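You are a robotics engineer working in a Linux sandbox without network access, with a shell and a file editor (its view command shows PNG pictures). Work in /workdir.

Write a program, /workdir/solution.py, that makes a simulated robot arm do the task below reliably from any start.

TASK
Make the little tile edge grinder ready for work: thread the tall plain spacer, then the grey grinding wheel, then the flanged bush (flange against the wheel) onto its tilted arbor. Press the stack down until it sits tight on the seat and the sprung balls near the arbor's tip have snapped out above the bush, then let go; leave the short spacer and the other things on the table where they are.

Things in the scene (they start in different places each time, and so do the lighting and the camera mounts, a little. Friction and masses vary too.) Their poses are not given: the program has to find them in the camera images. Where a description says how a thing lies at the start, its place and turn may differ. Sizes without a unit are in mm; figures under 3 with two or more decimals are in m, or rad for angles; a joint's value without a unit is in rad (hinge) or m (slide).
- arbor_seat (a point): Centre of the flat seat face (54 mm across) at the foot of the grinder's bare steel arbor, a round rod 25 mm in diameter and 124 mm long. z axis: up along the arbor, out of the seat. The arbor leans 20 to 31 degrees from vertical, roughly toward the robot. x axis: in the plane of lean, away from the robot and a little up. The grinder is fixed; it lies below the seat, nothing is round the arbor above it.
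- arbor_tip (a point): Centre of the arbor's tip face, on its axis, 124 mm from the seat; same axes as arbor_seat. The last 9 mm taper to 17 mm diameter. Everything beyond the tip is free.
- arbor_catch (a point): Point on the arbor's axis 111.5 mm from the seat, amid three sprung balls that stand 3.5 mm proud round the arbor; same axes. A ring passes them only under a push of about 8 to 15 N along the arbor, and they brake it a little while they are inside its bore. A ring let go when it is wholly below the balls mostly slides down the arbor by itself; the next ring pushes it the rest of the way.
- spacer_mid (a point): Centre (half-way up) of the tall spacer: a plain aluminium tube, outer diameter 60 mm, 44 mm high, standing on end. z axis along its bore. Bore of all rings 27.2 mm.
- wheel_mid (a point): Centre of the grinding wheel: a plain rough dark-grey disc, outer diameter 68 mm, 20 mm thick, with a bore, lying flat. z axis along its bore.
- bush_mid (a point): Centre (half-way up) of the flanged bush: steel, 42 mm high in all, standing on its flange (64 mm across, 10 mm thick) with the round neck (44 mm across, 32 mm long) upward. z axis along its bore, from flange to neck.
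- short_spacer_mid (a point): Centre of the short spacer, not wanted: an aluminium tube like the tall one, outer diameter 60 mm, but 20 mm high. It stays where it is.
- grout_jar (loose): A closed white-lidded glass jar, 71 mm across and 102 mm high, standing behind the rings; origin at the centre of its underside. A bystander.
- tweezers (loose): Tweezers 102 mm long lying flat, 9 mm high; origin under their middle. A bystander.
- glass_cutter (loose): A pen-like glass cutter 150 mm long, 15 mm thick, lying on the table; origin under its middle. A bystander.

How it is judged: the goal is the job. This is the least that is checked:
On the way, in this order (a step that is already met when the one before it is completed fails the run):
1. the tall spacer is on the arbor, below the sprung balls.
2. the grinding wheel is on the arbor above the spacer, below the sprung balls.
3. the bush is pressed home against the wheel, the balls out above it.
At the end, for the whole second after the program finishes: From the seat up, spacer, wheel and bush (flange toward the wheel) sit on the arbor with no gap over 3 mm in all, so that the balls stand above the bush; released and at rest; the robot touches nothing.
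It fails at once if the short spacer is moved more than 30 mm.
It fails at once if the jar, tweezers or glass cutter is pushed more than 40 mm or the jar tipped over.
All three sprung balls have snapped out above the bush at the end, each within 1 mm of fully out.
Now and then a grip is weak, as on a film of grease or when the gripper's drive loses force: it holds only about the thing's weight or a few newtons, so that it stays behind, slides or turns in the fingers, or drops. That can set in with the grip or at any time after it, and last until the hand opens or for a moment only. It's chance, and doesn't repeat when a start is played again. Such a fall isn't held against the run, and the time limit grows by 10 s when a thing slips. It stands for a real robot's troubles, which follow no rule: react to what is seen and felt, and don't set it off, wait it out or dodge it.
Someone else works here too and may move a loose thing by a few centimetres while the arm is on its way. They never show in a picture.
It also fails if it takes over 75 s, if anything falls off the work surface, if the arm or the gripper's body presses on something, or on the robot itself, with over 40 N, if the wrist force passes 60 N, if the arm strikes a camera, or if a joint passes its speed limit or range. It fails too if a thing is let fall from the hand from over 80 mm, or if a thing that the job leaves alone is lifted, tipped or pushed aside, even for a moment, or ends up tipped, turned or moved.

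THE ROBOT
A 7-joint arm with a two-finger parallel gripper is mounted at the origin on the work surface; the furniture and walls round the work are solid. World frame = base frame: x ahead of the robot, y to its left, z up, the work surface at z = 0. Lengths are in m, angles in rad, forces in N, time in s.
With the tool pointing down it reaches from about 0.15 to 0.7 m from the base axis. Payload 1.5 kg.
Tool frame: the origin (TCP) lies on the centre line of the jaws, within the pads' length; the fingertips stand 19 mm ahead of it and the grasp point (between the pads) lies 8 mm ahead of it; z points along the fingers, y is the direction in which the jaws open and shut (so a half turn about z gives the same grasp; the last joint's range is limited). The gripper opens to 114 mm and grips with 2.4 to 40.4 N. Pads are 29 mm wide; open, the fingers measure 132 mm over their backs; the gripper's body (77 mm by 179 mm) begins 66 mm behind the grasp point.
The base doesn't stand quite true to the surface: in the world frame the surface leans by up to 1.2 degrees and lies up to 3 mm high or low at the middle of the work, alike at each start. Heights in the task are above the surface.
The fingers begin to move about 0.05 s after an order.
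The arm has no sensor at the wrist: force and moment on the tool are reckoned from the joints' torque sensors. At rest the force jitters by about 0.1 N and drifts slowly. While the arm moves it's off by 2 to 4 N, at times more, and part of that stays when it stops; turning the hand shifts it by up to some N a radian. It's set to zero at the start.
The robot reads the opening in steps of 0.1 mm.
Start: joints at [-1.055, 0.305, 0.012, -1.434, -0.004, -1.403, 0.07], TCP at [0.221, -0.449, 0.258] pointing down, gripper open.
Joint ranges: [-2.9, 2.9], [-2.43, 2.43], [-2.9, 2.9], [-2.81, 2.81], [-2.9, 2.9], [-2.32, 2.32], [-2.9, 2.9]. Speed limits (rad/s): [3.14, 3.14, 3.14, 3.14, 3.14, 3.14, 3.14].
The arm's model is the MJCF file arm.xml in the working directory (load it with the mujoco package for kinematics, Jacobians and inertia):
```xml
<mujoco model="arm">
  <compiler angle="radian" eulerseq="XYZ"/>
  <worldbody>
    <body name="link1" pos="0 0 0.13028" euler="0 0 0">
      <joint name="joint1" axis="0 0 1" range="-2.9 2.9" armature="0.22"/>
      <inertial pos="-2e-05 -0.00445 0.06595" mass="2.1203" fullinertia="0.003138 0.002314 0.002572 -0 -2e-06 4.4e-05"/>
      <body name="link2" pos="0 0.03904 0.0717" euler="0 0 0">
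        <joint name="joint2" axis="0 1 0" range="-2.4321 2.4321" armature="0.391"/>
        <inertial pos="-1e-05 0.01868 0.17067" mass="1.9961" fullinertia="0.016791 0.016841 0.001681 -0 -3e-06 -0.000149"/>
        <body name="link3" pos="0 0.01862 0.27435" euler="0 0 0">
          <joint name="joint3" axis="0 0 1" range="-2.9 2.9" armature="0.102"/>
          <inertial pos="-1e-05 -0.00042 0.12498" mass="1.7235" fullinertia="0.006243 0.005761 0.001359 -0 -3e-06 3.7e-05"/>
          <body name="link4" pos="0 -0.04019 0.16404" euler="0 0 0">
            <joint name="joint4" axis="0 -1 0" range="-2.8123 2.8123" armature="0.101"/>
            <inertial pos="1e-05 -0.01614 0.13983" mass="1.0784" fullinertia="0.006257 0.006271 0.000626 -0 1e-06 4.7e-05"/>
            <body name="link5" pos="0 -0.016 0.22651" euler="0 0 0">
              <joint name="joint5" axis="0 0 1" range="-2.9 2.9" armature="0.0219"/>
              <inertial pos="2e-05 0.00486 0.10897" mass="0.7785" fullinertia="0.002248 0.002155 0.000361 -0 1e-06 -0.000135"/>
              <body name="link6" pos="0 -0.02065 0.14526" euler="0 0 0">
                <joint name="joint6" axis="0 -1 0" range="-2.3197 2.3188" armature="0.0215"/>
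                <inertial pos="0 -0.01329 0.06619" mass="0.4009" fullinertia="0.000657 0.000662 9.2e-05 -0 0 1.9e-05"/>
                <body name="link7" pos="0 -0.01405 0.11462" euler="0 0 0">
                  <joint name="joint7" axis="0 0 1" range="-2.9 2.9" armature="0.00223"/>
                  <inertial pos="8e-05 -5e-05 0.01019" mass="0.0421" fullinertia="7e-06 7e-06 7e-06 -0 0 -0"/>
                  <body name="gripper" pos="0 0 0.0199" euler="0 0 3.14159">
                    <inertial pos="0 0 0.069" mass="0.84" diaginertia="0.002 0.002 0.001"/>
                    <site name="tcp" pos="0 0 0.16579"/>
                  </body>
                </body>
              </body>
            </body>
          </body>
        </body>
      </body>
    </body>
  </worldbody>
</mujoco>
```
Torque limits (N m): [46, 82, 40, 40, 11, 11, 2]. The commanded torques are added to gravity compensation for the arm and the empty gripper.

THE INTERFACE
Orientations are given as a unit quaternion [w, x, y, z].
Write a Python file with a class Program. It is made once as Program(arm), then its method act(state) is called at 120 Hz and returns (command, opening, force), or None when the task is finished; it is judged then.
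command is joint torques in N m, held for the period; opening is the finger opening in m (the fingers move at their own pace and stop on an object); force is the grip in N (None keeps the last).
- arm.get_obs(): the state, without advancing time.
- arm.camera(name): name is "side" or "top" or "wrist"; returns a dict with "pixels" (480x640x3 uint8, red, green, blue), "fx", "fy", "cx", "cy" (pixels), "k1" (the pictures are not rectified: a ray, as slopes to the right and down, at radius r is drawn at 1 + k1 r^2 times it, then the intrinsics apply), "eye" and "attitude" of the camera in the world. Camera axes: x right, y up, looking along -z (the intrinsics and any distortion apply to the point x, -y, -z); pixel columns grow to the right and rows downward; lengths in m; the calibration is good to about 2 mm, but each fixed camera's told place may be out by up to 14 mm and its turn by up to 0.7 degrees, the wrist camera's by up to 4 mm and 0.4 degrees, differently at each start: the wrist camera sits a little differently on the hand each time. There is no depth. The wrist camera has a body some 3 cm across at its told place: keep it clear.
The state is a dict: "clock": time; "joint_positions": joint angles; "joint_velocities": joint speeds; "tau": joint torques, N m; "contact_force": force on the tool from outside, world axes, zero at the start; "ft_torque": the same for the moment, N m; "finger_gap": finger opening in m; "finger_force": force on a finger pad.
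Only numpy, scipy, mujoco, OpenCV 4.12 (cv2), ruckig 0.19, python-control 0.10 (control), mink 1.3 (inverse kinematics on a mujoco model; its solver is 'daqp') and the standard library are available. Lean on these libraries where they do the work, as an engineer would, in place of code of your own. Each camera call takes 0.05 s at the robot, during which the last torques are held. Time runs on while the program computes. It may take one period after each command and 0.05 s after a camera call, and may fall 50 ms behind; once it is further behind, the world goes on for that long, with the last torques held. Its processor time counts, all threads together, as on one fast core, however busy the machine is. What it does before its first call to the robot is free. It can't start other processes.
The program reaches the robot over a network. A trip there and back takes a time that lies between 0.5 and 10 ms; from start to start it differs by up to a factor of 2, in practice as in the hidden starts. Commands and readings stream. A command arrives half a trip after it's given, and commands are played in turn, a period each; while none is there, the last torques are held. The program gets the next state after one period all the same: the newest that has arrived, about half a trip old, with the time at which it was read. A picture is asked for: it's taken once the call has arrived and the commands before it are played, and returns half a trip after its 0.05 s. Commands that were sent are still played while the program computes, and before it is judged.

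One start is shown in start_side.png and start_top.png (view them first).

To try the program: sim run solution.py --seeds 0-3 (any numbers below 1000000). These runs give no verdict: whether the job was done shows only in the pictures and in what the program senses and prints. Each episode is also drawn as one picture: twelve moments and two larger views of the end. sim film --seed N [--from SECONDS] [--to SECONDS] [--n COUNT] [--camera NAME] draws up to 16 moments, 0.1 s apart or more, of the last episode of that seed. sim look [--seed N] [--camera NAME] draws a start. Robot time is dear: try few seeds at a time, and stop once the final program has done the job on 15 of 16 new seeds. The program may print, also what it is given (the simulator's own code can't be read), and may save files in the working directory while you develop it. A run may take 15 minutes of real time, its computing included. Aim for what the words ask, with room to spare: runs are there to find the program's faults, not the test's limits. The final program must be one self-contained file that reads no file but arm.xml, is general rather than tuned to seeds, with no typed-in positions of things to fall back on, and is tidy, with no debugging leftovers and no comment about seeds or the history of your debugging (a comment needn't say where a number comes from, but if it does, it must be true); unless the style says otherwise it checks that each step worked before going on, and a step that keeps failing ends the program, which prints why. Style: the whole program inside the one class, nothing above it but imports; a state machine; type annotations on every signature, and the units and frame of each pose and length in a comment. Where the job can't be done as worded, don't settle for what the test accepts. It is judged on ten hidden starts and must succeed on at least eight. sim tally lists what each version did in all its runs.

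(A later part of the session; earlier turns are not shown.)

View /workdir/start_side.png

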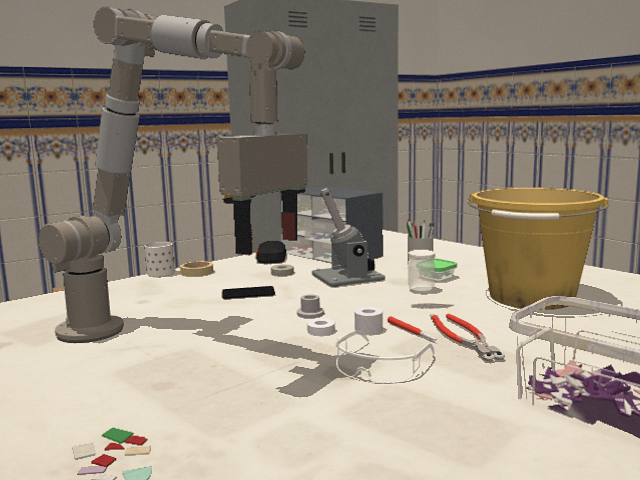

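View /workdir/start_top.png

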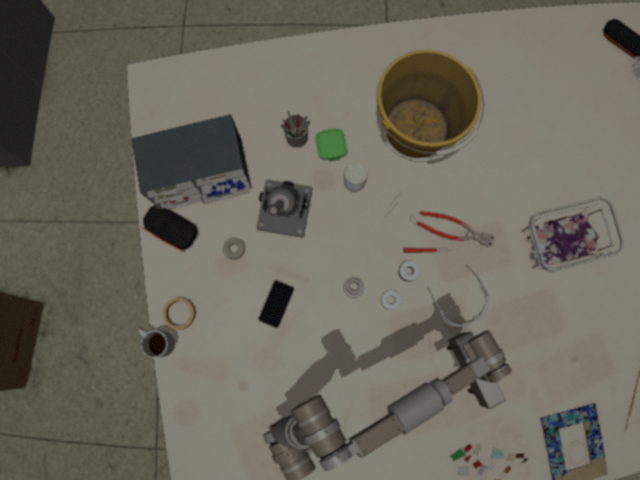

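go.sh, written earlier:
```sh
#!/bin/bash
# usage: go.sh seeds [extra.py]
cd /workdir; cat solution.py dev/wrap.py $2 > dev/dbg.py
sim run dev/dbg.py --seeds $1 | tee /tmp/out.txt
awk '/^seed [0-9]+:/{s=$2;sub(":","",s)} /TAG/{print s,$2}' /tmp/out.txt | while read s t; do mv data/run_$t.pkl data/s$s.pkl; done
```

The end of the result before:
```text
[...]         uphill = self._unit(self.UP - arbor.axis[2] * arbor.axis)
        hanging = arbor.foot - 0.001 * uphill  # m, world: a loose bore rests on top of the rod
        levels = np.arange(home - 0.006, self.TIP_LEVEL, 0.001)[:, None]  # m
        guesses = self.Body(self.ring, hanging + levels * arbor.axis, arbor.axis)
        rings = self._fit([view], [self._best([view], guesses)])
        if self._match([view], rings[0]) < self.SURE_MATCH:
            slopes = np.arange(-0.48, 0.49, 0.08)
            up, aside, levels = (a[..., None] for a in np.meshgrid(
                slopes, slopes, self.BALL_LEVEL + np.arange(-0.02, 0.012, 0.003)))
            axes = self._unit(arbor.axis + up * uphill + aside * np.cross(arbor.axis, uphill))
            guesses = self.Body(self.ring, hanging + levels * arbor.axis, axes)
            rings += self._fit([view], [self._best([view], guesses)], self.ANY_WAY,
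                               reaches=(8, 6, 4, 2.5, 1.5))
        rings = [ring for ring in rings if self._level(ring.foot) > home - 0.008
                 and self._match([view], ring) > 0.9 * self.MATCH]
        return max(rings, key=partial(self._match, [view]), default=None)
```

```bash
cd /workdir; md5sum solution.py; sim run solution.py --seeds 300-303 | grep -v drawn; sim run solution.py --seeds 304-307 | grep -v drawn
```

```text
c7959eb2eb779164d373f20a5ef569f8  solution.py
seed 300: ran (42.71 s, 2.33 s of it while the program computed)
  peaks (forces smoothed over 0.04 s; joint_speed as a share of its limit): {'wrist_N': 26.59, 'joint_speed': 0.56}; upsets: ['spacer was moved 15 mm at 9.6 s']
  printed:
    41.4 s: the stack is home
seed 301: ran (43.61 s, 4.3 s of it while the program computed)
  peaks (forces smoothed over 0.04 s; joint_speed as a share of its limit): {'wrist_N': 28.21, 'joint_speed': 0.73}; upsets: ['spacer was moved 23 mm at 11.2 s']
  printed:
    42.3 s: the stack is home
seed 302: ran (41.9 s, 2.3 s of it while the program computed)
  peaks (forces smoothed over 0.04 s; joint_speed as a share of its limit): {'wrist_N': 26.47, 'joint_speed': 0.69}; upsets: ['spacer was moved 35 mm at 9.5 s']
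  printed:
    40.6 s: the stack is home
seed 303: ran (43.08 s, 2.5 s of it while the program computed)
  peaks (forces smoothed over 0.04 s; joint_speed as a share of its limit): {'wrist_N': 27.92, 'joint_speed': 0.6}
  printed:
    41.8 s: the stack is home
4 run
seed 304: ran (45.98 s, 2.52 s of it while the program computed)
  peaks (forces smoothed over 0.04 s; joint_speed as a share of its limit): {'wrist_N': 26.1, 'joint_speed': 0.69}
  printed:
    13.1 s: the grip on the spacer is weak; going to PUT_BACK
    44.7 s: the stack is home
seed 305: ran (51.86 s, 2.72 s of it while the program computed)
  peaks (forces smoothed over 0.04 s; joint_speed as a share of its limit): {'wrist_N': 27.19, 'joint_speed': 0.68}; upsets: ['spacer was moved 32 mm at 9.5 s']
  printed:
    13.3 s: the grip on the spacer is weak; going to PUT_BACK
    17.3 s: the grip on the spacer is weak; going to PUT_BACK
    50.6 s: the stack is home
seed 306: ran (43.62 s, 2.39 s of it while the program computed)
  peaks (forces smoothed over 0.04 s; joint_speed as a share of its limit): {'wrist_N': 27.82, 'joint_speed': 0.53}; upsets: ['spacer was moved 31 mm at 9.1 s']
  printed:
    42.3 s: the stack is home
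seed 307: ran (49.68 s, 2.26 s of it while the program computed)
  peaks (forces smoothed over 0.04 s; joint_speed as a share of its limit): {'wrist_N': 24.37, 'joint_speed': 0.74}
  printed:
    14.5 s: the grip on the spacer is weak; going to PUT_BACK
    48.4 s: the stack is home
4 run
```

```bash
cd /workdir; sim run solution.py --seeds 308-311 | grep -v drawn; sim run solution.py --seeds 312-315 | grep -v drawn; python dev/ends.py 300 307; cp /tmp/m.png /tmp/m2.png; python dev/ends.py 308 315; sim tally | tail -9
```

View /tmp/m2.png

View /tmp/m.png

```text
seed 308: ran (43.38 s, 2.24 s of it while the program computed)
  peaks (forces smoothed over 0.04 s; joint_speed as a share of its limit): {'wrist_N': 25.8, 'joint_speed': 0.75}; upsets: ['spacer was moved 21 mm at 10.8 s']
  printed:
    42.1 s: the stack is home
seed 309: ran (42.1 s, 2.32 s of it while the program computed)
  peaks (forces smoothed over 0.04 s; joint_speed as a share of its limit): {'wrist_N': 26.1, 'joint_speed': 0.7}
  printed:
    40.8 s: the stack is home
seed 310: ran (41.74 s, 2.33 s of it while the program computed)
  peaks (forces smoothed over 0.04 s; joint_speed as a share of its limit): {'wrist_N': 26.08, 'joint_speed': 0.68}
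  printed:
    40.4 s: the stack is home
seed 311: ran (41.8 s, 2.35 s of it while the program computed)
  peaks (forces smoothed over 0.04 s; joint_speed as a share of its limit): {'wrist_N': 25.23, 'joint_speed': 0.71}
  printed:
    40.5 s: the stack is home
4 run
seed 312: ran (47.29 s, 2.48 s of it while the program computed)
  peaks (forces smoothed over 0.04 s; joint_speed as a share of its limit): {'wrist_N': 27.77, 'joint_speed': 0.69}; upsets: ['spacer was moved 31 mm at 10.2 s']
  printed:
    13.7 s: the grip on the spacer is weak; going to PUT_BACK
    46.0 s: the stack is home
seed 313: ran (42.25 s, 2.38 s of it while the program computed)
  peaks (forces smoothed over 0.04 s; joint_speed as a share of its limit): {'wrist_N': 26.8, 'joint_speed': 0.63}; upsets: ['spacer was moved 16 mm at 9.3 s']
  printed:
    41.0 s: the stack is home
seed 314: ran (47.98 s, 2.39 s of it while the program computed)
  peaks (forces smoothed over 0.04 s; joint_speed as a share of its limit): {'wrist_N': 27.8, 'joint_speed': 0.61}; upsets: ['spacer was moved 18 mm at 9.8 s']
  printed:
    24.3 s: the grip on the wheel is weak; going to PUT_BACK
    46.7 s: the stack is home
seed 315: ran (60.28 s, 2.24 s of it while the program computed)
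  peaks (forces smoothed over 0.04 s; joint_speed as a share of its limit): {'wrist_N': 27.57, 'joint_speed': 0.81}
  printed:
    22.6 s: the wheel is at the work area's edge; going to DRAW_IN
    41.8 s: the bush is at the work area's edge; going to DRAW_IN
    59.0 s: the stack is home
4 run
version 10, dev/dbg.py: 1 runs, on seeds 6; peak wrist force 30 N, highest fall 18 mm, largest shift of a thing to be left alone 0 mm
version 11, dev/dbg.py: 1 runs, on seeds 12; peak wrist force 28 N, highest fall 197 mm, largest shift of a thing to be left alone 39 mm
version 12, dev/dbg.py: 1 runs, on seeds 9; peak wrist force 29 N, highest fall 18 mm, largest shift of a thing to be left alone 0 mm
version 13, solution.py: 12 runs, on seeds 100-111; peak wrist force 31 N, highest fall 19 mm, largest shift of a thing to be left alone 0 mm
version 14, dev/dbg.py: 2 runs, on seeds 105,111; peak wrist force 3 N, highest fall 0 mm, largest shift of a thing to be left alone 0 mm
version 15, dev/dbg.py: 4 runs, on seeds 111,205,211,233; peak wrist force 53 N, highest fall 18 mm, largest shift of a thing to be left alone 0 mm
version 16, dev/dbg.py: 4 runs, on seeds 207,211,215,218; peak wrist force 27 N, highest fall 17 mm, largest shift of a thing to be left alone 0 mm
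version 17, dev/dbg.py: 2 runs, on seeds 3,211; peak wrist force 28 N, highest fall 21 mm, largest shift of a thing to be left alone 0 mm
version 18, solution.py as it stands: 16 runs, on seeds 300-315; peak wrist force 28 N, highest fall 22 mm, largest shift of a thing to be left alone 11 mm
```

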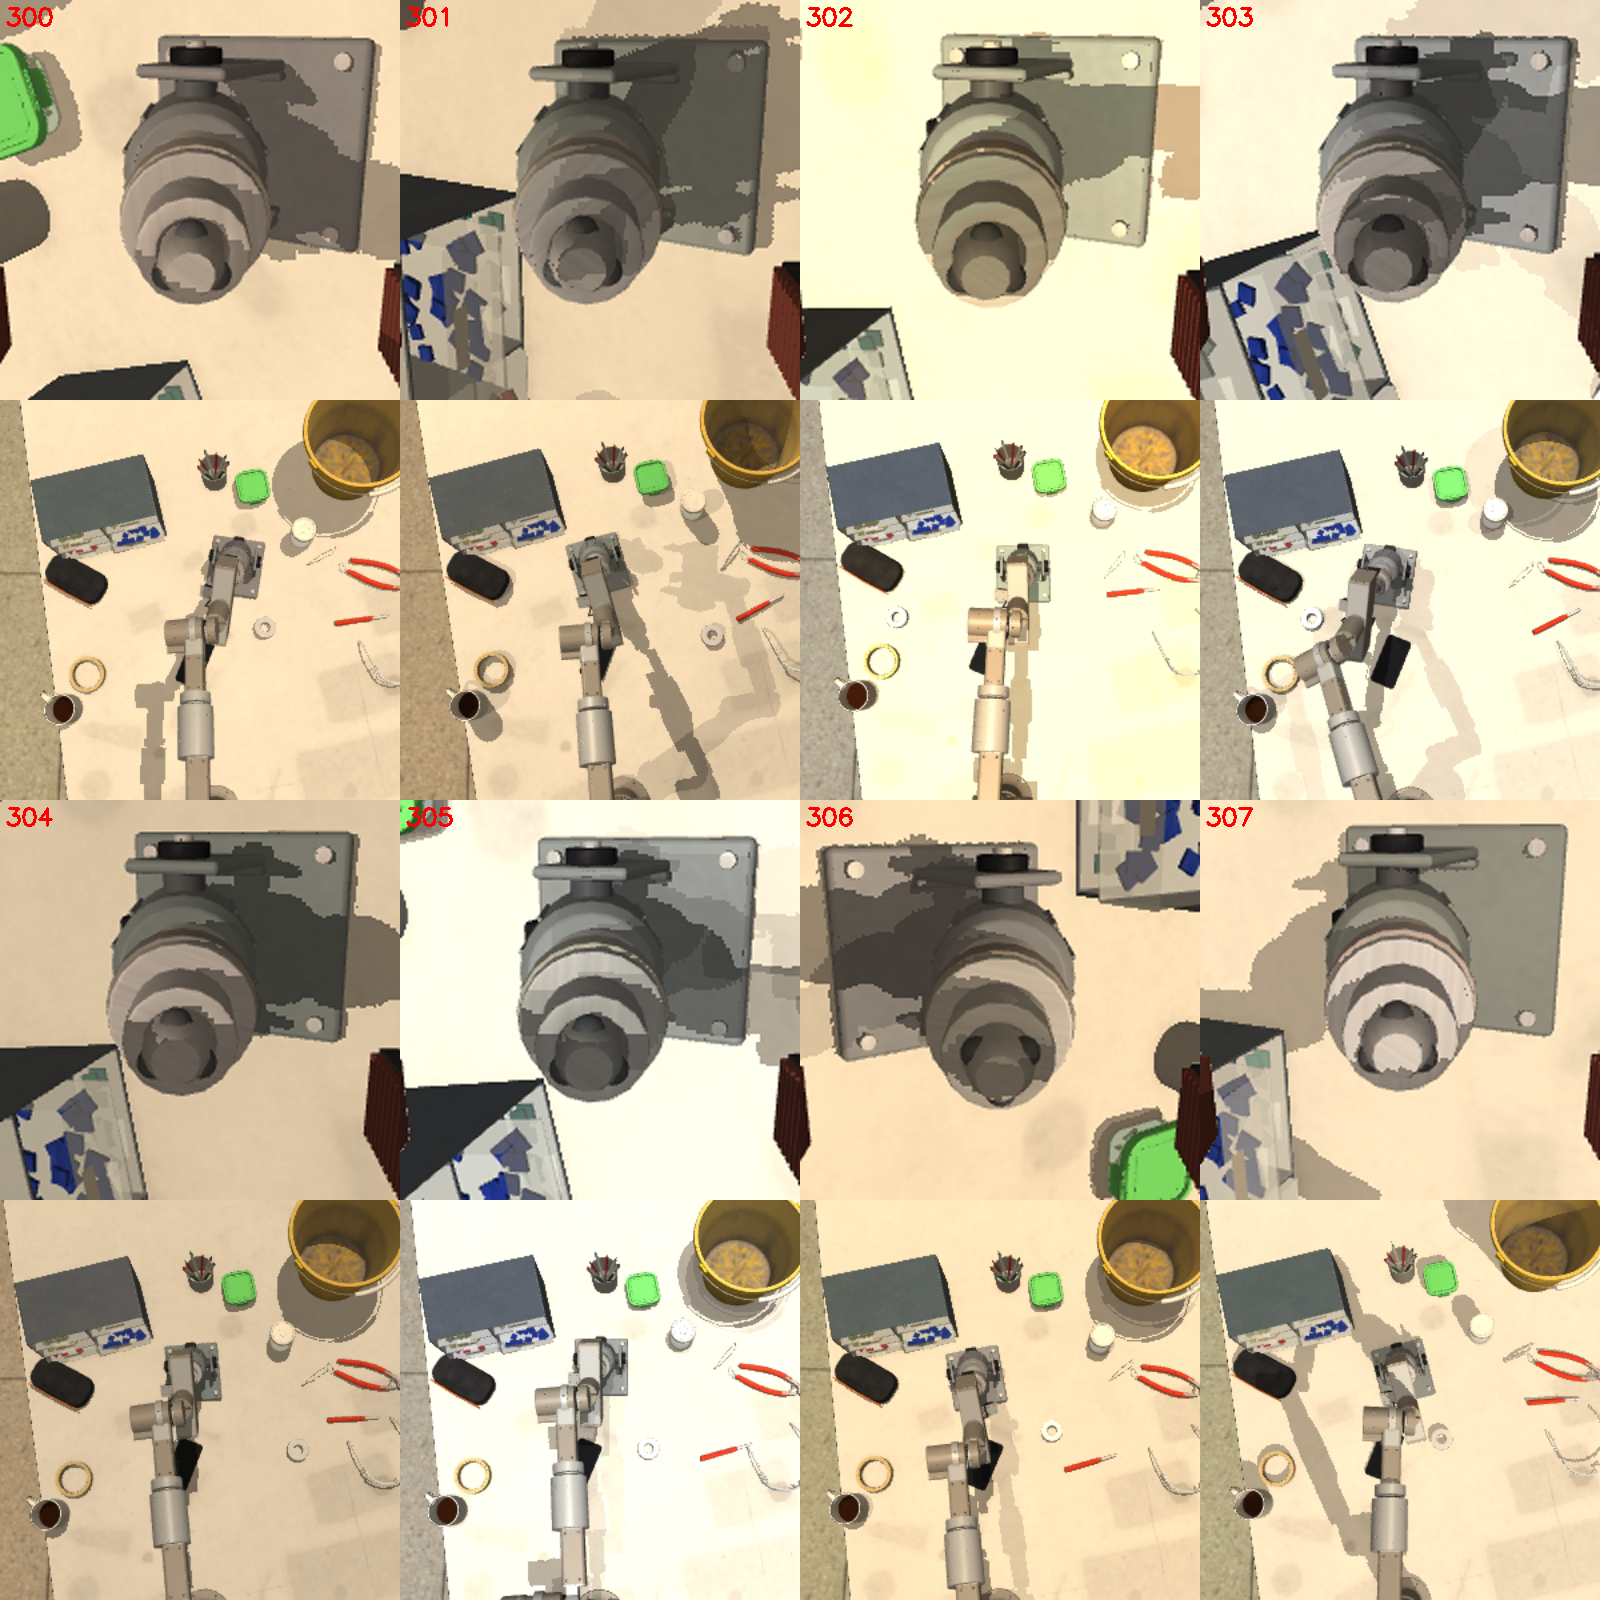

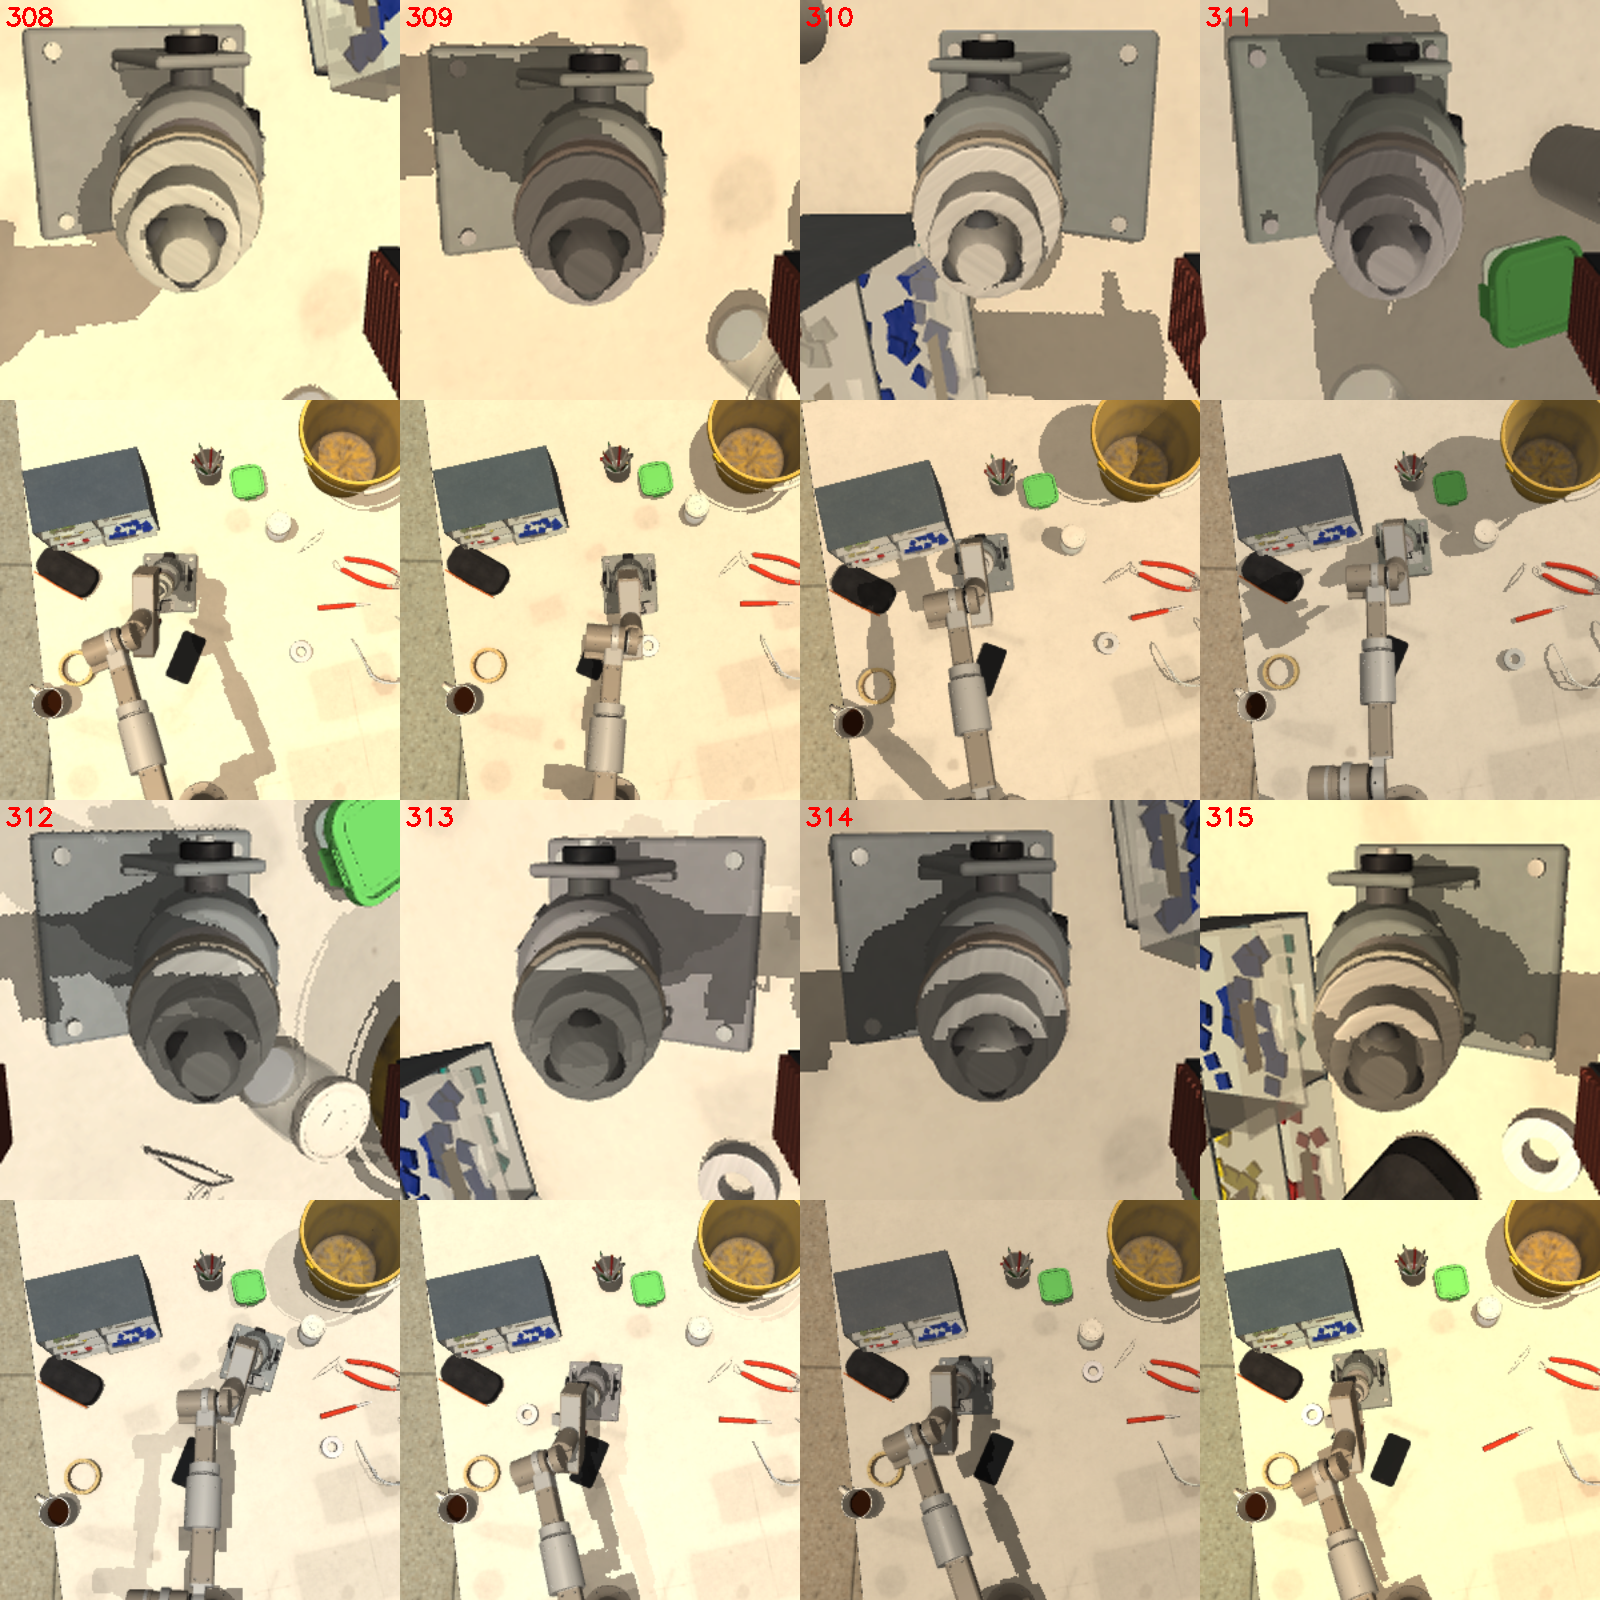

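```bash
cd /workdir && sim tally | tail -20; ls; ls data | head -80; cat dev/go.sh; cat dev/ends.py; sim film --help
```

```bash
cd /workdir && wc -l solution.py && sed -n 1,520p solution.py
```

```text
versions 1-6: 12 runs
version 7, dev/dbg.py: 1 runs, on seeds 5; peak wrist force 13 N, highest fall 34 mm, largest shift of a thing to be left alone 0 mm
version 8, dev/dbg.py: 1 runs, on seeds 6; peak wrist force 31 N, highest fall 119 mm, largest shift of a thing to be left alone 0 mm
version 9, dev/dbg.py: 1 runs, on seeds 12; peak wrist force 4 N, highest fall 48 mm, largest shift of a thing to be left alone 0 mm
version 10, dev/dbg.py: 1 runs, on seeds 6; peak wrist force 30 N, highest fall 18 mm, largest shift of a thing to be left alone 0 mm
version 11, dev/dbg.py: 1 runs, on seeds 12; peak wrist force 28 N, highest fall 197 mm, largest shift of a thing to be left alone 39 mm
version 12, dev/dbg.py: 1 runs, on seeds 9; peak wrist force 29 N, highest fall 18 mm, largest shift of a thing to be left alone 0 mm
version 13, solution.py: 12 runs, on seeds 100-111; peak wrist force 31 N, highest fall 19 mm, largest shift of a thing to be left alone 0 mm
version 14, dev/dbg.py: 2 runs, on seeds 105,111; peak wrist force 3 N, highest fall 0 mm, largest shift of a thing to be left alone 0 mm
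version 15, dev/dbg.py: 4 runs, on seeds 111,205,211,233; peak wrist force 53 N, highest fall 18 mm, largest shift of a thing to be left alone 0 mm
version 16, dev/dbg.py: 4 runs, on seeds 207,211,215,218; peak wrist force 27 N, highest fall 17 mm, largest shift of a thing to be left alone 0 mm
version 17, dev/dbg.py: 2 runs, on seeds 3,211; peak wrist force 28 N, highest fall 21 mm, largest shift of a thing to be left alone 0 mm
version 18, solution.py as it stands: 16 runs, on seeds 300-315; peak wrist force 28 N, highest fall 22 mm, largest shift of a thing to be left alone 11 mm
arm.xml
data
dev
pics
solution.py
start_side.png
start_top.png
p1.pkl
p1_s1.pkl
s1.pkl
s105.pkl
s11.pkl
s111.pkl
s111o.pkl
s12.pkl
s2.pkl
s205.pkl
s207.pkl
s211.pkl
s215.pkl
s218.pkl
s233.pkl
s3.pkl
s4.pkl
s5.pkl
s6.pkl
s9.pkl
top
#!/bin/bash
# usage: go.sh seeds [extra.py]
cd /workdir; cat solution.py dev/wrap.py $2 > dev/dbg.py
sim run dev/dbg.py --seeds $1 | tee /tmp/out.txt
awk '/^seed [0-9]+:/{s=$2;sub(":","",s)} /TAG/{print s,$2}' /tmp/out.txt | while read s t; do mv data/run_$t.pkl data/s$s.pkl; done
import sys,glob,cv2,numpy as np,os
T=[]
for s in range(int(sys.argv[1]),int(sys.argv[2])+1):
    a=cv2.imread(max(glob.glob(f'pics/film_*_{s}.png'),key=os.path.getmtime))
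    w=cv2.resize(a[800:1000,200:400],(400,400),interpolation=cv2.INTER_CUBIC);t=cv2.resize(a[760:1060,720:1020],(400,400));cv2.putText(w,str(s),(5,25),0,.8,(0,0,255),2);T.append(np.vstack([w,t]))
cv2.imwrite('/tmp/m.png',np.vstack([np.hstack(T[i:i+4]) for i in range(0,len(T),4)]))
usage: sim film [-h] [--seed SEED] [--from START] [--to STOP] [--n N]
                [--camera CAMERA]

options:
  -h, --help       show this help message and exit
  --seed SEED
  --from START
  --to STOP
  --n N
  --camera CAMERA
```

```text
1131 solution.py
from collections import Counter
from collections.abc import Callable, Generator, Sequence
from enum import Enum, auto
from functools import partial
from itertools import combinations
from operator import itemgetter
from typing import Any, NamedTuple

import cv2
import mink
import mujoco
import numpy as np
import ruckig
from numpy.typing import NDArray
from scipy.optimize import least_squares
from scipy.spatial.transform import Rotation


class Program:
    """Threads the tall spacer, the wheel and the bush onto the grinder's arbor.

    A state machine: each state is a generator that yields once per control period
    and returns the next state. Things are found by fitting their known outlines
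    to the edges in the wrist camera's pictures.

    Lengths are in m, angles in rad, forces in N and times in s. Frames:
      world: the robot's base frame.
      tool:  origin at the TCP, z along the fingers, y along the jaws, camera on +x.
      level: distance along the arbor, up from its seat.
    A "pose" is the TCP's [x, y, z, tilt_x, tilt_y, yaw] in the world (m, rad): the
    tool points down with its x axis at heading yaw, then turns by the rotation
    vector (tilt_x, tilt_y, 0).
    """

    class State(Enum):
        SURVEY = auto()
        CALIBRATE = auto()
        APPROACH = auto()
        DRAW_IN = auto()
        GRASP = auto()
        LIFT = auto()
        CARRY = auto()
        ALIGN = auto()
        ENGAGE = auto()
        REGRIP = auto()
        SLIDE = auto()
        INSPECT = auto()
        PRESS = auto()
        BACK_OFF = auto()
        PUT_BACK = auto()
        SEARCH = auto()
        DONE = auto()
        FAILED = auto()

    class Body(NamedTuple):
        """A round thing, in the world frame unless noted otherwise."""
        kind: str
        foot: NDArray  # centre of the underside, m
        axis: NDArray  # unit vector from the foot to the top

    class View(NamedTuple):
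        """A picture and where it was taken."""
        image: NDArray  # colours, evened out for brightness
        edges: NDArray  # see _edge_field
        clear: NDArray  # 1 where the hand does not hide the scene
        lens: NDArray  # fx, fy, cx, cy in pixels, and k1
        eye: NDArray  # told camera position, m, world
        turn: NDArray  # told camera axes (right, down, ahead), world
        tcp: NDArray  # TCP position, m, world
        tool: NDArray  # tool axes, world

    Steps = Generator[None, None, Any]  # yields once per control period

    PERIOD = 1 / 120  # s
    UP = np.array([0.0, 0.0, 1.0])  # world
    MAX_RETRIES = 3

    # Cylinders in a thing's own frame: bottom and top above the foot (m), radius (m),
    # and whether the top rim and the wall show as edges (else it only hides others).
    SHAPES = {
        "spacer": ((0.0, 0.044, 0.030, True, True),),
        "wheel": ((0.0, 0.020, 0.034, True, True),),
        "bush": ((0.0, 0.010, 0.032, True, True), (0.010, 0.042, 0.022, True, True)),
        "short spacer": ((0.0, 0.020, 0.030, True, True),),
        "arbor": ((0.0, 0.0, 0.027, True, False), (0.0, 0.104, 0.0125, False, True),
                  (0.104, 0.118, 0.015, False, False), (0.118, 0.124, 0.0089, True, False)),
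    }
    STACK = ("spacer", "wheel", "bush")
    RINGS = STACK + ("short spacer",)
    BORE_RADIUS = 0.0136  # m
    CHAMFER = 0.0004  # m by which a rim shows inside its cylinder
    HOME_LEVEL = {"spacer": 0.0, "wheel": 0.044, "bush": 0.064}  # a seated ring's foot, m
    GRIP_HEIGHT = {"spacer": 0.014, "wheel": 0.005, "bush": 0.014}  # fingertips above foot, m
    TIP_LEVEL = 0.124  # m
    BALL_LEVEL = 0.1115  # m
    LEVEL_BIAS = 0.0025  # m by which a seated bush was measured to look too low
    JAR_RADIUS = 0.0355  # m
    JAR_HEIGHT = 0.102  # m
    WORK_RADIUS = 0.71  # m from the robot's axis; furniture may stand beyond it
    # Areas searched for the rings and for the arbor: centre and half sizes, m, world.
    WORK_AREA = (np.array([0.47, 0.0]), 0.33, 0.6)
    ARBOR_AREA = (np.array([0.6, 0.0]), 0.2, 0.28)
    # Look-outs: the TCP's reach (m), its heading, and its outward and leftward tilt (rad), world.
    FAR_STATIONS = ((0.42, -0.45, 0.25, 0.15), (0.42, 0.0, 0.55, 0.0), (0.42, 0.45, 0.3, -0.15))
    NEAR_STATIONS = ((0.28, -0.7, 0.0, 0.0), (0.28, 0.0, 0.0, 0.0), (0.28, 0.7, 0.0, 0.0))
    MATCH = 0.5  # least share of an outline that must lie on edges
    SURE_MATCH = 0.72  # share at which no better fit is sought
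    ANY_WAY = np.diag([0.01] * 3 + [0.1] * 3)  # likely shifts (m) and turns (rad) in a fit, world

    FINGERTIP = 0.019  # m, tool z
    PALM = -0.058  # m, tool z
    LOWEST_TCP = TIP_LEVEL + 0.007 + PALM  # level that keeps the palm off the tip, m
    BODY_HALF_X, BODY_HALF_Y = 0.039, 0.09  # of the gripper's body, m, tool
    CAMERA_X, CAMERA_RADIUS = 0.08, 0.02  # m, tool
    FULL_OPENING = 0.114  # m
    FINGER_ROOM = 0.012  # m between each open pad and the ring
    GRIP_FORCE = 40.0  # N

    # Joint servo (N m/rad, N m s/rad) and the drives' friction (N m, N m s/rad).
    STIFFNESS = np.array([600.0, 1400, 400, 500, 50, 50, 8])
    MOTOR_DAMPING = np.array([20.0, 34, 8, 9, 1.2, 1.2, 0.08])
    LINK_DAMPING = np.array([10.0, 18, 3, 5, 0.3, 0.3, 0])
    DRY_FRICTION = np.array([0.97, 2.27, 0.86, 1.09, 0.28, 0.27, 0.06])
    VISCOUS_FRICTION = np.array([1.28, 1.5, 0.93, 1.04, 0.93, 0.93, 0.2])
    LOAD_FRICTION = 0.11  # share of a joint's load
    JOINT_SPEED = 2.0  # rad/s: a move slows down to keep every joint to this
    TORQUE_LIMIT = np.array([46.0, 82, 40, 40, 11, 11, 2])  # N m
    PLAY = np.array([0.003, 0, 0.003, 0, 0.003, 0.003, 0])  # rad, where gravity leaves it loose

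    def __init__(self, arm: Any) -> None:
        cv2.setNumThreads(1)
        self.arm = arm
        self.model = mujoco.MjModel.from_xml_path("arm.xml")
        self.data = mujoco.MjData(self.model)
        self.reference = mink.Configuration(self.model)
        self.tcp_task = mink.FrameTask("tcp", "site", position_cost=1.0, orientation_cost=0.3)
        self.elbow_task = mink.PostureTask(self.model, cost=[0, 0, 3e-3, 0, 0, 0, 0], gain=0.03)
        self.elbow_task.set_target(np.zeros(7))
        speeds = {f"joint{i + 1}": 2.5 for i in range(7)} | {"joint3": 0.1}  # rad/s
        self.limits = [mink.ConfigurationLimit(self.model), mink.VelocityLimit(self.model, speeds)]

        self.sensed: dict[str, Any] = {}
        self.tcp = np.zeros(3)  # measured TCP position, m, world
        self.tool = np.eye(3)  # measured tool axes, world
        self.force = np.zeros(3)  # smoothed outside force on the tool, N, world
        self.free_force = np.zeros(3)  # its reading just before contact, N, world
        self.link_speed = np.zeros(7)  # rad/s
        self.windup = np.zeros(7)  # motor ahead of link, rad
        self.reference_speed = np.zeros(7)  # rad/s
        self.integral = np.zeros(7)  # N m

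        self.pose = np.zeros(6)  # commanded pose, m and rad, world
        self.push = np.zeros(3)  # commanded extra force, N, world
        self.yielding = False  # in contact the servo's integral is frozen
        self.parked = False  # torques stay below friction, so they are safe to hold for long
        self.opening = self.FULL_OPENING  # m

        self.mount = np.zeros(6)  # wrist camera's shift (m) and turn (rad), camera frame
        self.table = np.zeros(3)  # the surface is z = table @ (x, y, 1), m, world
        self.things: dict[str, Program.Body] = {}  # m, world
        self.jar: NDArray | None = None  # centre of its lid, m, world
        self.survey_views: list[Program.View] = []
        self.held: Program.Body | None = None  # m, tool frame
        self.grip_gap = 0.0  # finger opening as the ring was gripped, m
        self.ring = self.STACK[0]  # the ring in work
        self.blocked_yaws: list[float] = []  # rad, world: the hand bumped going for this ring
        self.retries: Counter[str] = Counter()
        self.state = self.State.SURVEY
        self.machine = self._run()

    def act(self, state: dict[str, Any]) -> tuple[NDArray, float, float] | None:
        self._sense(state)
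        next(self.machine, None)
        if self.state in (self.State.DONE, self.State.FAILED):
            return None
        return self._servo(), self.opening, self.GRIP_FORCE

    # ---------------------------------------------------------------- state machine

    def _run(self) -> Steps:
        states = {
            self.State.SURVEY: self._survey,
            self.State.CALIBRATE: self._calibrate,
            self.State.APPROACH: self._approach,
            self.State.DRAW_IN: self._draw_in,
            self.State.GRASP: self._grasp,
            self.State.LIFT: self._lift,
            self.State.CARRY: self._carry,
            self.State.ALIGN: self._align,
            self.State.ENGAGE: self._engage,
            self.State.REGRIP: self._regrip,
            self.State.SLIDE: self._slide,
            self.State.INSPECT: self._inspect,
            self.State.PRESS: self._press,
            self.State.BACK_OFF: self._back_off,
            self.State.PUT_BACK: self._put_back,
            self.State.SEARCH: self._search,
        }
        self.reference.update(self.sensed["joint_positions"])
        self.pose = self._to_pose(self.tcp, self.tool, 0.0)
        while self.state in states:
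            self.state = yield from states[self.state]()

    def _retry(self, state: State, why: str) -> State:
        """Recovers through the given state, unless this trouble keeps coming back."""
        self.retries[why] += 1
        if self.retries[why] > self.MAX_RETRIES:
            print(f"{self.sensed['clock']:.1f} s: giving up: {why}")
            return self.State.FAILED
        print(f"{self.sensed['clock']:.1f} s: {why}; going to {state.name}")
        return state

    def _blocked(self, yaw: float) -> State:
        """After a bump at this yaw (rad, world), backs off to go for the ring another way."""
        self.blocked_yaws.append(yaw)
        return self._retry(self.State.BACK_OFF, f"bumped on the way to the {self.ring}")

    def _survey(self) -> Steps:
        """Finds the rings, the jar and the arbor from a safe height."""
        self.mount = np.zeros(6)
        views = self.survey_views = yield from self._scan(self.FAR_STATIONS)
        rings = self._find_standing(views, *self.WORK_AREA)
        for kind in self.STACK:
            if kind not in rings:
                return self._retry(self.State.SURVEY, f"the {kind} was not found")
        fitted = self._fit(views, list(rings.values()), calibrate=True)
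        yield
        arbor = self._find_arbor(views)
        if arbor is None:
            return self._retry(self.State.SURVEY, "the arbor was not found")
        self.things = {body.kind: body for body in [*fitted, arbor]}
        self.jar = self._find_jar(views[1])
        return self.State.CALIBRATE

    def _calibrate(self) -> Steps:
        """Sees the arbor from both sides, which fixes it, the camera mount and the table."""
        views = list(self.survey_views)
        arbor = self.things["arbor"]
        tip = arbor._replace(foot=arbor.foot + self.TIP_LEVEL * arbor.axis)  # m, world
        # Where the tip is to lie for a close, slanting view (m, tool).
        oblique = self.Body("arbor", np.array([0.015, 0, 0.075]), self._unit([-0.3, 0, -1]))
        side = np.copysign(1.0, self.things[self.ring].foot[1] - arbor.foot[1])
        for turn in (-1.2 * side, 1.2 * side):  # rad from the plane of lean
            yaw = self._heading(-arbor.axis) + turn
            yield from self._move(self._placing(oblique, tip, yaw))
            views.append((yield from self._look()))
        *rings, arbor = self._fit(views, list(self.things.values()), reaches=(12, 7, 4),
                                  calibrate=True)
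        arbor = self._swing_arbor(views, arbor.foot + self.TIP_LEVEL * arbor.axis, self.TIP_LEVEL)
        fitted = self._fit(views, [*rings, arbor], reaches=(4, 2.5, 1.5, 1.5), calibrate=True)
        self.things = {body.kind: body for body in fitted}
        if self._match(views[-2:], self.things["arbor"]) < self.MATCH:
            return self._retry(self.State.SURVEY, "the views of the arbor disagree")
        feet = np.array([body.foot for body in fitted if body.kind in self.RINGS])  # m, world
        middle = feet.mean(axis=0)
        flat, rise = (feet - middle)[:, :2], (feet - middle)[:, 2]
        slope = np.linalg.solve(flat.T @ flat + 0.003 * np.eye(2), flat.T @ rise)
        self.table = np.append(slope, middle[2] - slope @ middle[:2])
        return self.State.APPROACH

    def _approach(self) -> Steps:
        """Hovers over the ring, turned so that the hand has room, and finds it afresh."""
        self.opening = self._grip_width() + 2 * self.FINGER_ROOM
        yaw = self._grasp_yaw(self._closest_view())
        if self._room(self.things[self.ring].foot, yaw) < 0:
            return self._retry(self.State.SEARCH, f"the hand cannot get at the {self.ring}")
        hover = self._grasp_pose(yaw, 0.13)  # m and rad, world
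        if not (yield from self._move(self._overhead(self.pose), self._overhead(hover), hover,
                                      stop=self._bumped(25.0))):
            return self._blocked(yaw)
        view = yield from self._look()
        if not self._refind(view):
            return self._retry(self.State.SEARCH, f"the {self.ring} is not where it was")
        if self._overhang(yaw) > 0.035 and self._inner_place():
            return self._retry(self.State.DRAW_IN, f"the {self.ring} is at the work area's edge")
        why = f"another turn of the hand has more room at the {self.ring}"
        gain = self._crowding(view, yaw) - self._crowding(view, self._grasp_yaw(view))
        if gain > 0.8 and not self.retries[why]:
            self.survey_views.append(view)
            return self._retry(self.State.APPROACH, why)
        return self.State.GRASP

    def _draw_in(self) -> Steps:
        """Moves a far-out ring inward, the hand leaning back from what stands behind it."""
        ring, place = self.things[self.ring], self._inner_place()  # m, world
        yaw = self._heading(ring.foot)
        axis = self._unit(np.array([0.4, 0.0, -1.0]))  # tool
        foot = self.FINGERTIP * self.UP - (self.GRIP_HEIGHT[self.ring] + 0.005) * axis  # m, tool
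        start, end = (self._placing(self.Body(self.ring, foot, axis), body, yaw)
                      for body in (ring, place))  # m and rad, world
        yield from self._move(self._overhead(self.pose), self._overhead(start),
                              self._shifted(start, 0.11 * self.UP))
        if not (yield from self._move(start, speed=0.12, stop=self._bumped(12.0))):
            return self._blocked(yaw)
        yield from self._fingers(self._grip_width() - 0.02)
        if not self._hand_empty():
            lifted = (self._shifted(pose, 0.01 * self.UP) for pose in (start, end))
            yield from self._move(*lifted, end, speed=0.12, stop=self._bumped(15.0))
            self.things[self.ring] = place
        yield from self._release()
        self.blocked_yaws.clear()
        return self.State.APPROACH

    def _grasp(self) -> Steps:
        """Takes a last look from just above the ring, then goes down and grips it."""
        yaw = self.pose[5]
        aimed = self.things[self.ring].foot  # m, world
        above = self._height() - self.GRIP_HEIGHT[self.ring] + 0.02  # m above the grasp
        if not (yield from self._move(self._grasp_pose(yaw, above), speed=0.2,
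                                      stop=self._bumped(14.0))):
            return self._blocked(yaw)
        if not self._refind((yield from self._look())):
            return self._retry(self.State.APPROACH, f"lost sight of the {self.ring}")
        moved = np.linalg.norm(self.things[self.ring].foot - aimed)  # m
        if moved > 0.005:
            return self._retry(self.State.APPROACH, f"the {self.ring} has moved")
        if not (yield from self._move(self._grasp_pose(yaw, 0.0), speed=0.08,
                                      stop=self._bumped(12.0))):
            return self._blocked(yaw)
        yield from self._fingers(self._grip_width() - 0.02)
        if self._hand_empty():
            yield from self._release()
            return self._retry(self.State.APPROACH, f"the fingers missed the {self.ring}")
        self.held = self._in_tool(self.things[self.ring], self.tcp, self.tool)
        self.grip_gap = self.sensed["finger_gap"]
        return self.State.LIFT

    def _lift(self) -> Steps:
        """Lifts the ring a little and checks that it came along."""
        yield from self._move(self._grasp_pose(self.pose[5], 0.03))
        seen = self._find_held((yield from self._look()), 0.03)
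        if seen is None or self._hand_empty():
            yield from self._release()
            return self._retry(self.State.GRASP, f"the {self.ring} stayed behind")
        slip = (seen.foot - self.held.foot)[2]  # m, tool z
        self.held = seen
        if slip > 0.003 or np.arccos(-seen.axis[2]) > 0.1 or not self._grip_firm():
            return self._retry(self.State.PUT_BACK, f"the grip on the {self.ring} is weak")
        return self.State.CARRY

    def _carry(self) -> Steps:
        """Brings the ring in line with the arbor, a little beyond its tip."""
        gate = self._ring_at(self.TIP_LEVEL + 0.03, self._thread_yaw())  # m and rad, world

        def trouble() -> bool:
            return self._hand_empty() or (self._over_ring_place() and not self._grip_firm())

        if (yield from self._move(self._overhead(self.pose), gate, speed=0.35, stop=trouble)):
            return self.State.ALIGN
        if not self._hand_empty():
            return self._retry(self.State.PUT_BACK, f"the grip on the {self.ring} is weak")
        return self._retry(self.State.SEARCH, f"the {self.ring} dropped")

    def _align(self) -> Steps:
        """Measures how the ring sits in the fingers and centres its bore over the tip."""
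        seen = self._find_held((yield from self._look()), 0.03)
        if self._hand_empty():
            return self._retry(self.State.INSPECT, f"the {self.ring} dropped")
        self.held = seen or self.held
        if seen is None or np.arccos(-seen.axis[2]) > 0.35:
            return self._retry(self.State.PUT_BACK, f"the {self.ring} turned in the fingers")
        if not (yield from self._move(self._ring_at(self.TIP_LEVEL + 0.004, self._thread_yaw()),
                                      speed=0.12, stop=self._hand_empty)):
            return self._retry(self.State.INSPECT, f"the {self.ring} dropped")
        return self.State.ENGAGE

    def _engage(self) -> Steps:
        """Pushes the ring just over the balls and checks that it went, and not only the fingers."""
        yield from self._push_to(self._ring_at(self.BALL_LEVEL - 0.009, self._thread_yaw()))
        view = yield from self._look()
        seen = self._find_held(view, -0.025)
        if seen is None:
            return self._retry(self.State.INSPECT, f"lost sight of the {self.ring} at the tip")
        level = self._level(view.tcp + view.tool @ seen.foot)  # m
        if level > self.BALL_LEVEL - 0.002:
            return self._retry(self.State.REGRIP, f"the {self.ring} did not pass the balls")
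        if np.linalg.norm(seen.axis - self.held.axis) > 0.04:  # rad: askew, it would jam
            self.held = seen
            yield from self._move(self._ring_at(level, self._thread_yaw()), speed=0.1)
        return self.State.SLIDE

    def _regrip(self) -> Steps:
        """Grips the ring afresh where it rests on the balls, keeping it caged meanwhile."""
        yield from self._fingers(self._grip_width() + 0.012)
        yield from self._move(self._ring_at(self.BALL_LEVEL + 0.003, self._thread_yaw()))
        yield from self._fingers(self._grip_width() - 0.02)
        if self._hand_empty():
            return self._retry(self.State.INSPECT, f"the fingers missed the {self.ring}")
        return self.State.ENGAGE

    def _slide(self) -> Steps:
        """Pushes the ring home, or as far as the palm may go toward the arbor's tip."""
        level = max(self.HOME_LEVEL[self.ring] - 0.01, self.LOWEST_TCP - self.held.foot[2])  # m
        yield from self._push_to(self._ring_at(level, self._thread_yaw()))
        return self.State.INSPECT

    def _inspect(self) -> Steps:
        """Lets go, backs off along the arbor and sees how far down the ring is."""
        yield from self._release()
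        self.opening = self.FULL_OPENING
        back = max(self.TIP_LEVEL + 0.025 + self.FINGERTIP - self._level(self.pose[:3]), 0.0)  # m
        clear = self._shifted(self.pose, back * self.things["arbor"].axis)  # m and rad, world
        yield from self._move(clear, speed=0.25)
        self.yielding = False
        ring = self._find_threaded((yield from self._look()))
        if ring is None:
            return self._retry(self.State.SEARCH, f"the {self.ring} is not on the arbor")
        level = self._level(ring.foot) + self.LEVEL_BIAS  # m
        if self.ring == self.STACK[-1]:
            if level > self.HOME_LEVEL[self.ring] + 0.002:
                return self._retry(self.State.PRESS, "the stack is not tight")
            print(f"{self.sensed['clock']:.1f} s: the stack is home")
            return self.State.DONE
        if level + self._height() > self.BALL_LEVEL - 0.008:
            return self._retry(self.State.PRESS, f"the {self.ring} is not below the balls")
        del self.things[self.ring]
        self.blocked_yaws.clear()
        self.ring = self.STACK[self.STACK.index(self.ring) + 1]
        return self.State.APPROACH

    def _press(self) -> Steps:
        """Pushes the ring down with the fingertips, one on each side of the arbor."""
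        yaw = self._thread_yaw()
        self.opening = 0.049 if self.ring == "bush" else 0.040  # m: clears the neck or the balls
        yield from self._move(self._on_axis(self.TIP_LEVEL + self._height() + 0.008, yaw))
        yield from self._fingers(self.opening)
        face = self.HOME_LEVEL[self.ring] + self.SHAPES[self.ring][0][1]  # level at home, m
        level = max(face - 0.006, self.LOWEST_TCP - self.FINGERTIP)  # m
        yield from self._push_to(self._on_axis(level, yaw))
        return self.State.INSPECT

    def _back_off(self) -> Steps:
        """Rises clear of whatever the hand bumped into."""
        yield from self._move(self._overhead(self.pose), speed=0.3)
        if self._overhang(self.pose[5]) > 0 and self._inner_place():
            return self.State.DRAW_IN
        return self.State.APPROACH

    def _put_back(self) -> Steps:
        """Stands a badly held ring back where it came from, for a fresh grip."""
        ring = self.things[self.ring]
        away = not self._over_ring_place()
        yaw = self._grasp_yaw(self._closest_view()) if away else self.pose[5]
        place = self._placing(self.held, ring, yaw)  # m and rad, world
        detour = [self._overhead(self.pose), self._overhead(place)] if away else []
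        if not (yield from self._move(*detour, self._shifted(place, 0.02 * self.UP), speed=0.35,
                                      stop=self._hand_empty)):
            return self._retry(self.State.APPROACH, f"the {self.ring} dropped")
        yield from self._move(place, speed=0.05, stop=self._bumped(8.0))
        yield from self._release()
        return self.State.GRASP

    def _search(self) -> Steps:
        """Looks over the work area for a lost ring; failing that, it may hang on the arbor."""
        self.opening = self.FULL_OPENING
        yield from self._move(self._overhead(self.pose))
        for stations in (self.FAR_STATIONS, self.NEAR_STATIONS):
            views = yield from self._scan(stations)
            found = self._find_standing(views, *self.WORK_AREA)
            self.things.update(found)
            self.survey_views += views
            if self.ring in found:
                return self.State.APPROACH
        return self._retry(self.State.PRESS, f"the {self.ring} is not standing on the table")

    # ---------------------------------------------------------------- poses

    @staticmethod
    def _unit(vectors: NDArray) -> NDArray:
        return vectors / np.maximum(np.linalg.norm(vectors, axis=-1, keepdims=True), 1e-12)

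    @staticmethod
    def _heading(vector: NDArray) -> float:
        """Angle (rad) of a world vector about the vertical."""
        return float(np.arctan2(vector[1], vector[0]))

    @staticmethod
    def _shifted(pose: NDArray, shift: NDArray) -> NDArray:
        """The pose moved by shift (m, world)."""
        return np.concatenate([pose[:3] + shift, pose[3:]])

    @staticmethod
    def _tool_axes(pose: NDArray) -> NDArray:
        """The tool's axes (world) at a pose."""
        tilt = cv2.Rodrigues(np.array([pose[3], pose[4], 0.0]))[0]
        return tilt @ cv2.Rodrigues(np.array([0.0, 0.0, pose[5]]))[0] * [1, -1, -1]

    def _to_pose(self, tcp: NDArray, tool: NDArray, near: float) -> NDArray:
        """The pose of a TCP position (m, world) and tool axes, its yaw close to near (rad)."""
        tilt = Rotation.align_vectors(-tool[:, 2], self.UP)[0]
        yaw = np.unwrap([near, self._heading(tilt.inv().apply(tool[:, 0]))])[1]
        return np.array([*tcp, *tilt.as_rotvec()[:2], yaw])

    def _placing(self, held: Body, goal: Body, yaw: float) -> NDArray:
        """The pose, at about this yaw (rad), that puts held (m, tool) onto goal (m, world)."""
        tilt = Rotation.align_vectors(goal.axis, self.UP)[0].as_rotvec()
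        tool = (self._tool_axes(np.array([0, 0, 0, *tilt[:2], yaw]))
                @ Rotation.align_vectors(-self.UP, held.axis)[0].as_matrix())
        return self._to_pose(goal.foot - tool @ held.foot, tool, yaw)

    def _in_tool(self, body: Body, tcp: NDArray, tool: NDArray) -> Body:
        """A body (m, world) in the frame of a tool at tcp (m, world)."""
        return self.Body(body.kind, (body.foot - tcp) @ tool, body.axis @ tool)

    def _pointing_at(self, body: Body, height: float, yaw: float) -> NDArray:
        """The pose on a body's axis with the fingertips at height (m) above its foot."""
        ahead = self.Body(body.kind, (self.FINGERTIP + height) * self.UP, -self.UP)  # m, tool
        return self._placing(ahead, body, yaw)

    def _grasp_pose(self, yaw: float, above: float) -> NDArray:
        """The pose that lies above (m) the grasp of the ring on the table."""
        return self._pointing_at(self.things[self.ring], self.GRIP_HEIGHT[self.ring] + above, yaw)

    def _on_axis(self, level: float, yaw: float) -> NDArray:
        """The pose in line with the arbor with the fingertips at a level (m)."""
        return self._pointing_at(self.things["arbor"], level, yaw)

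    def _ring_at(self, level: float, yaw: float) -> NDArray:
        """The pose that has the held ring in line with the arbor, its foot at a level (m)."""
        arbor = self.things["arbor"]
```

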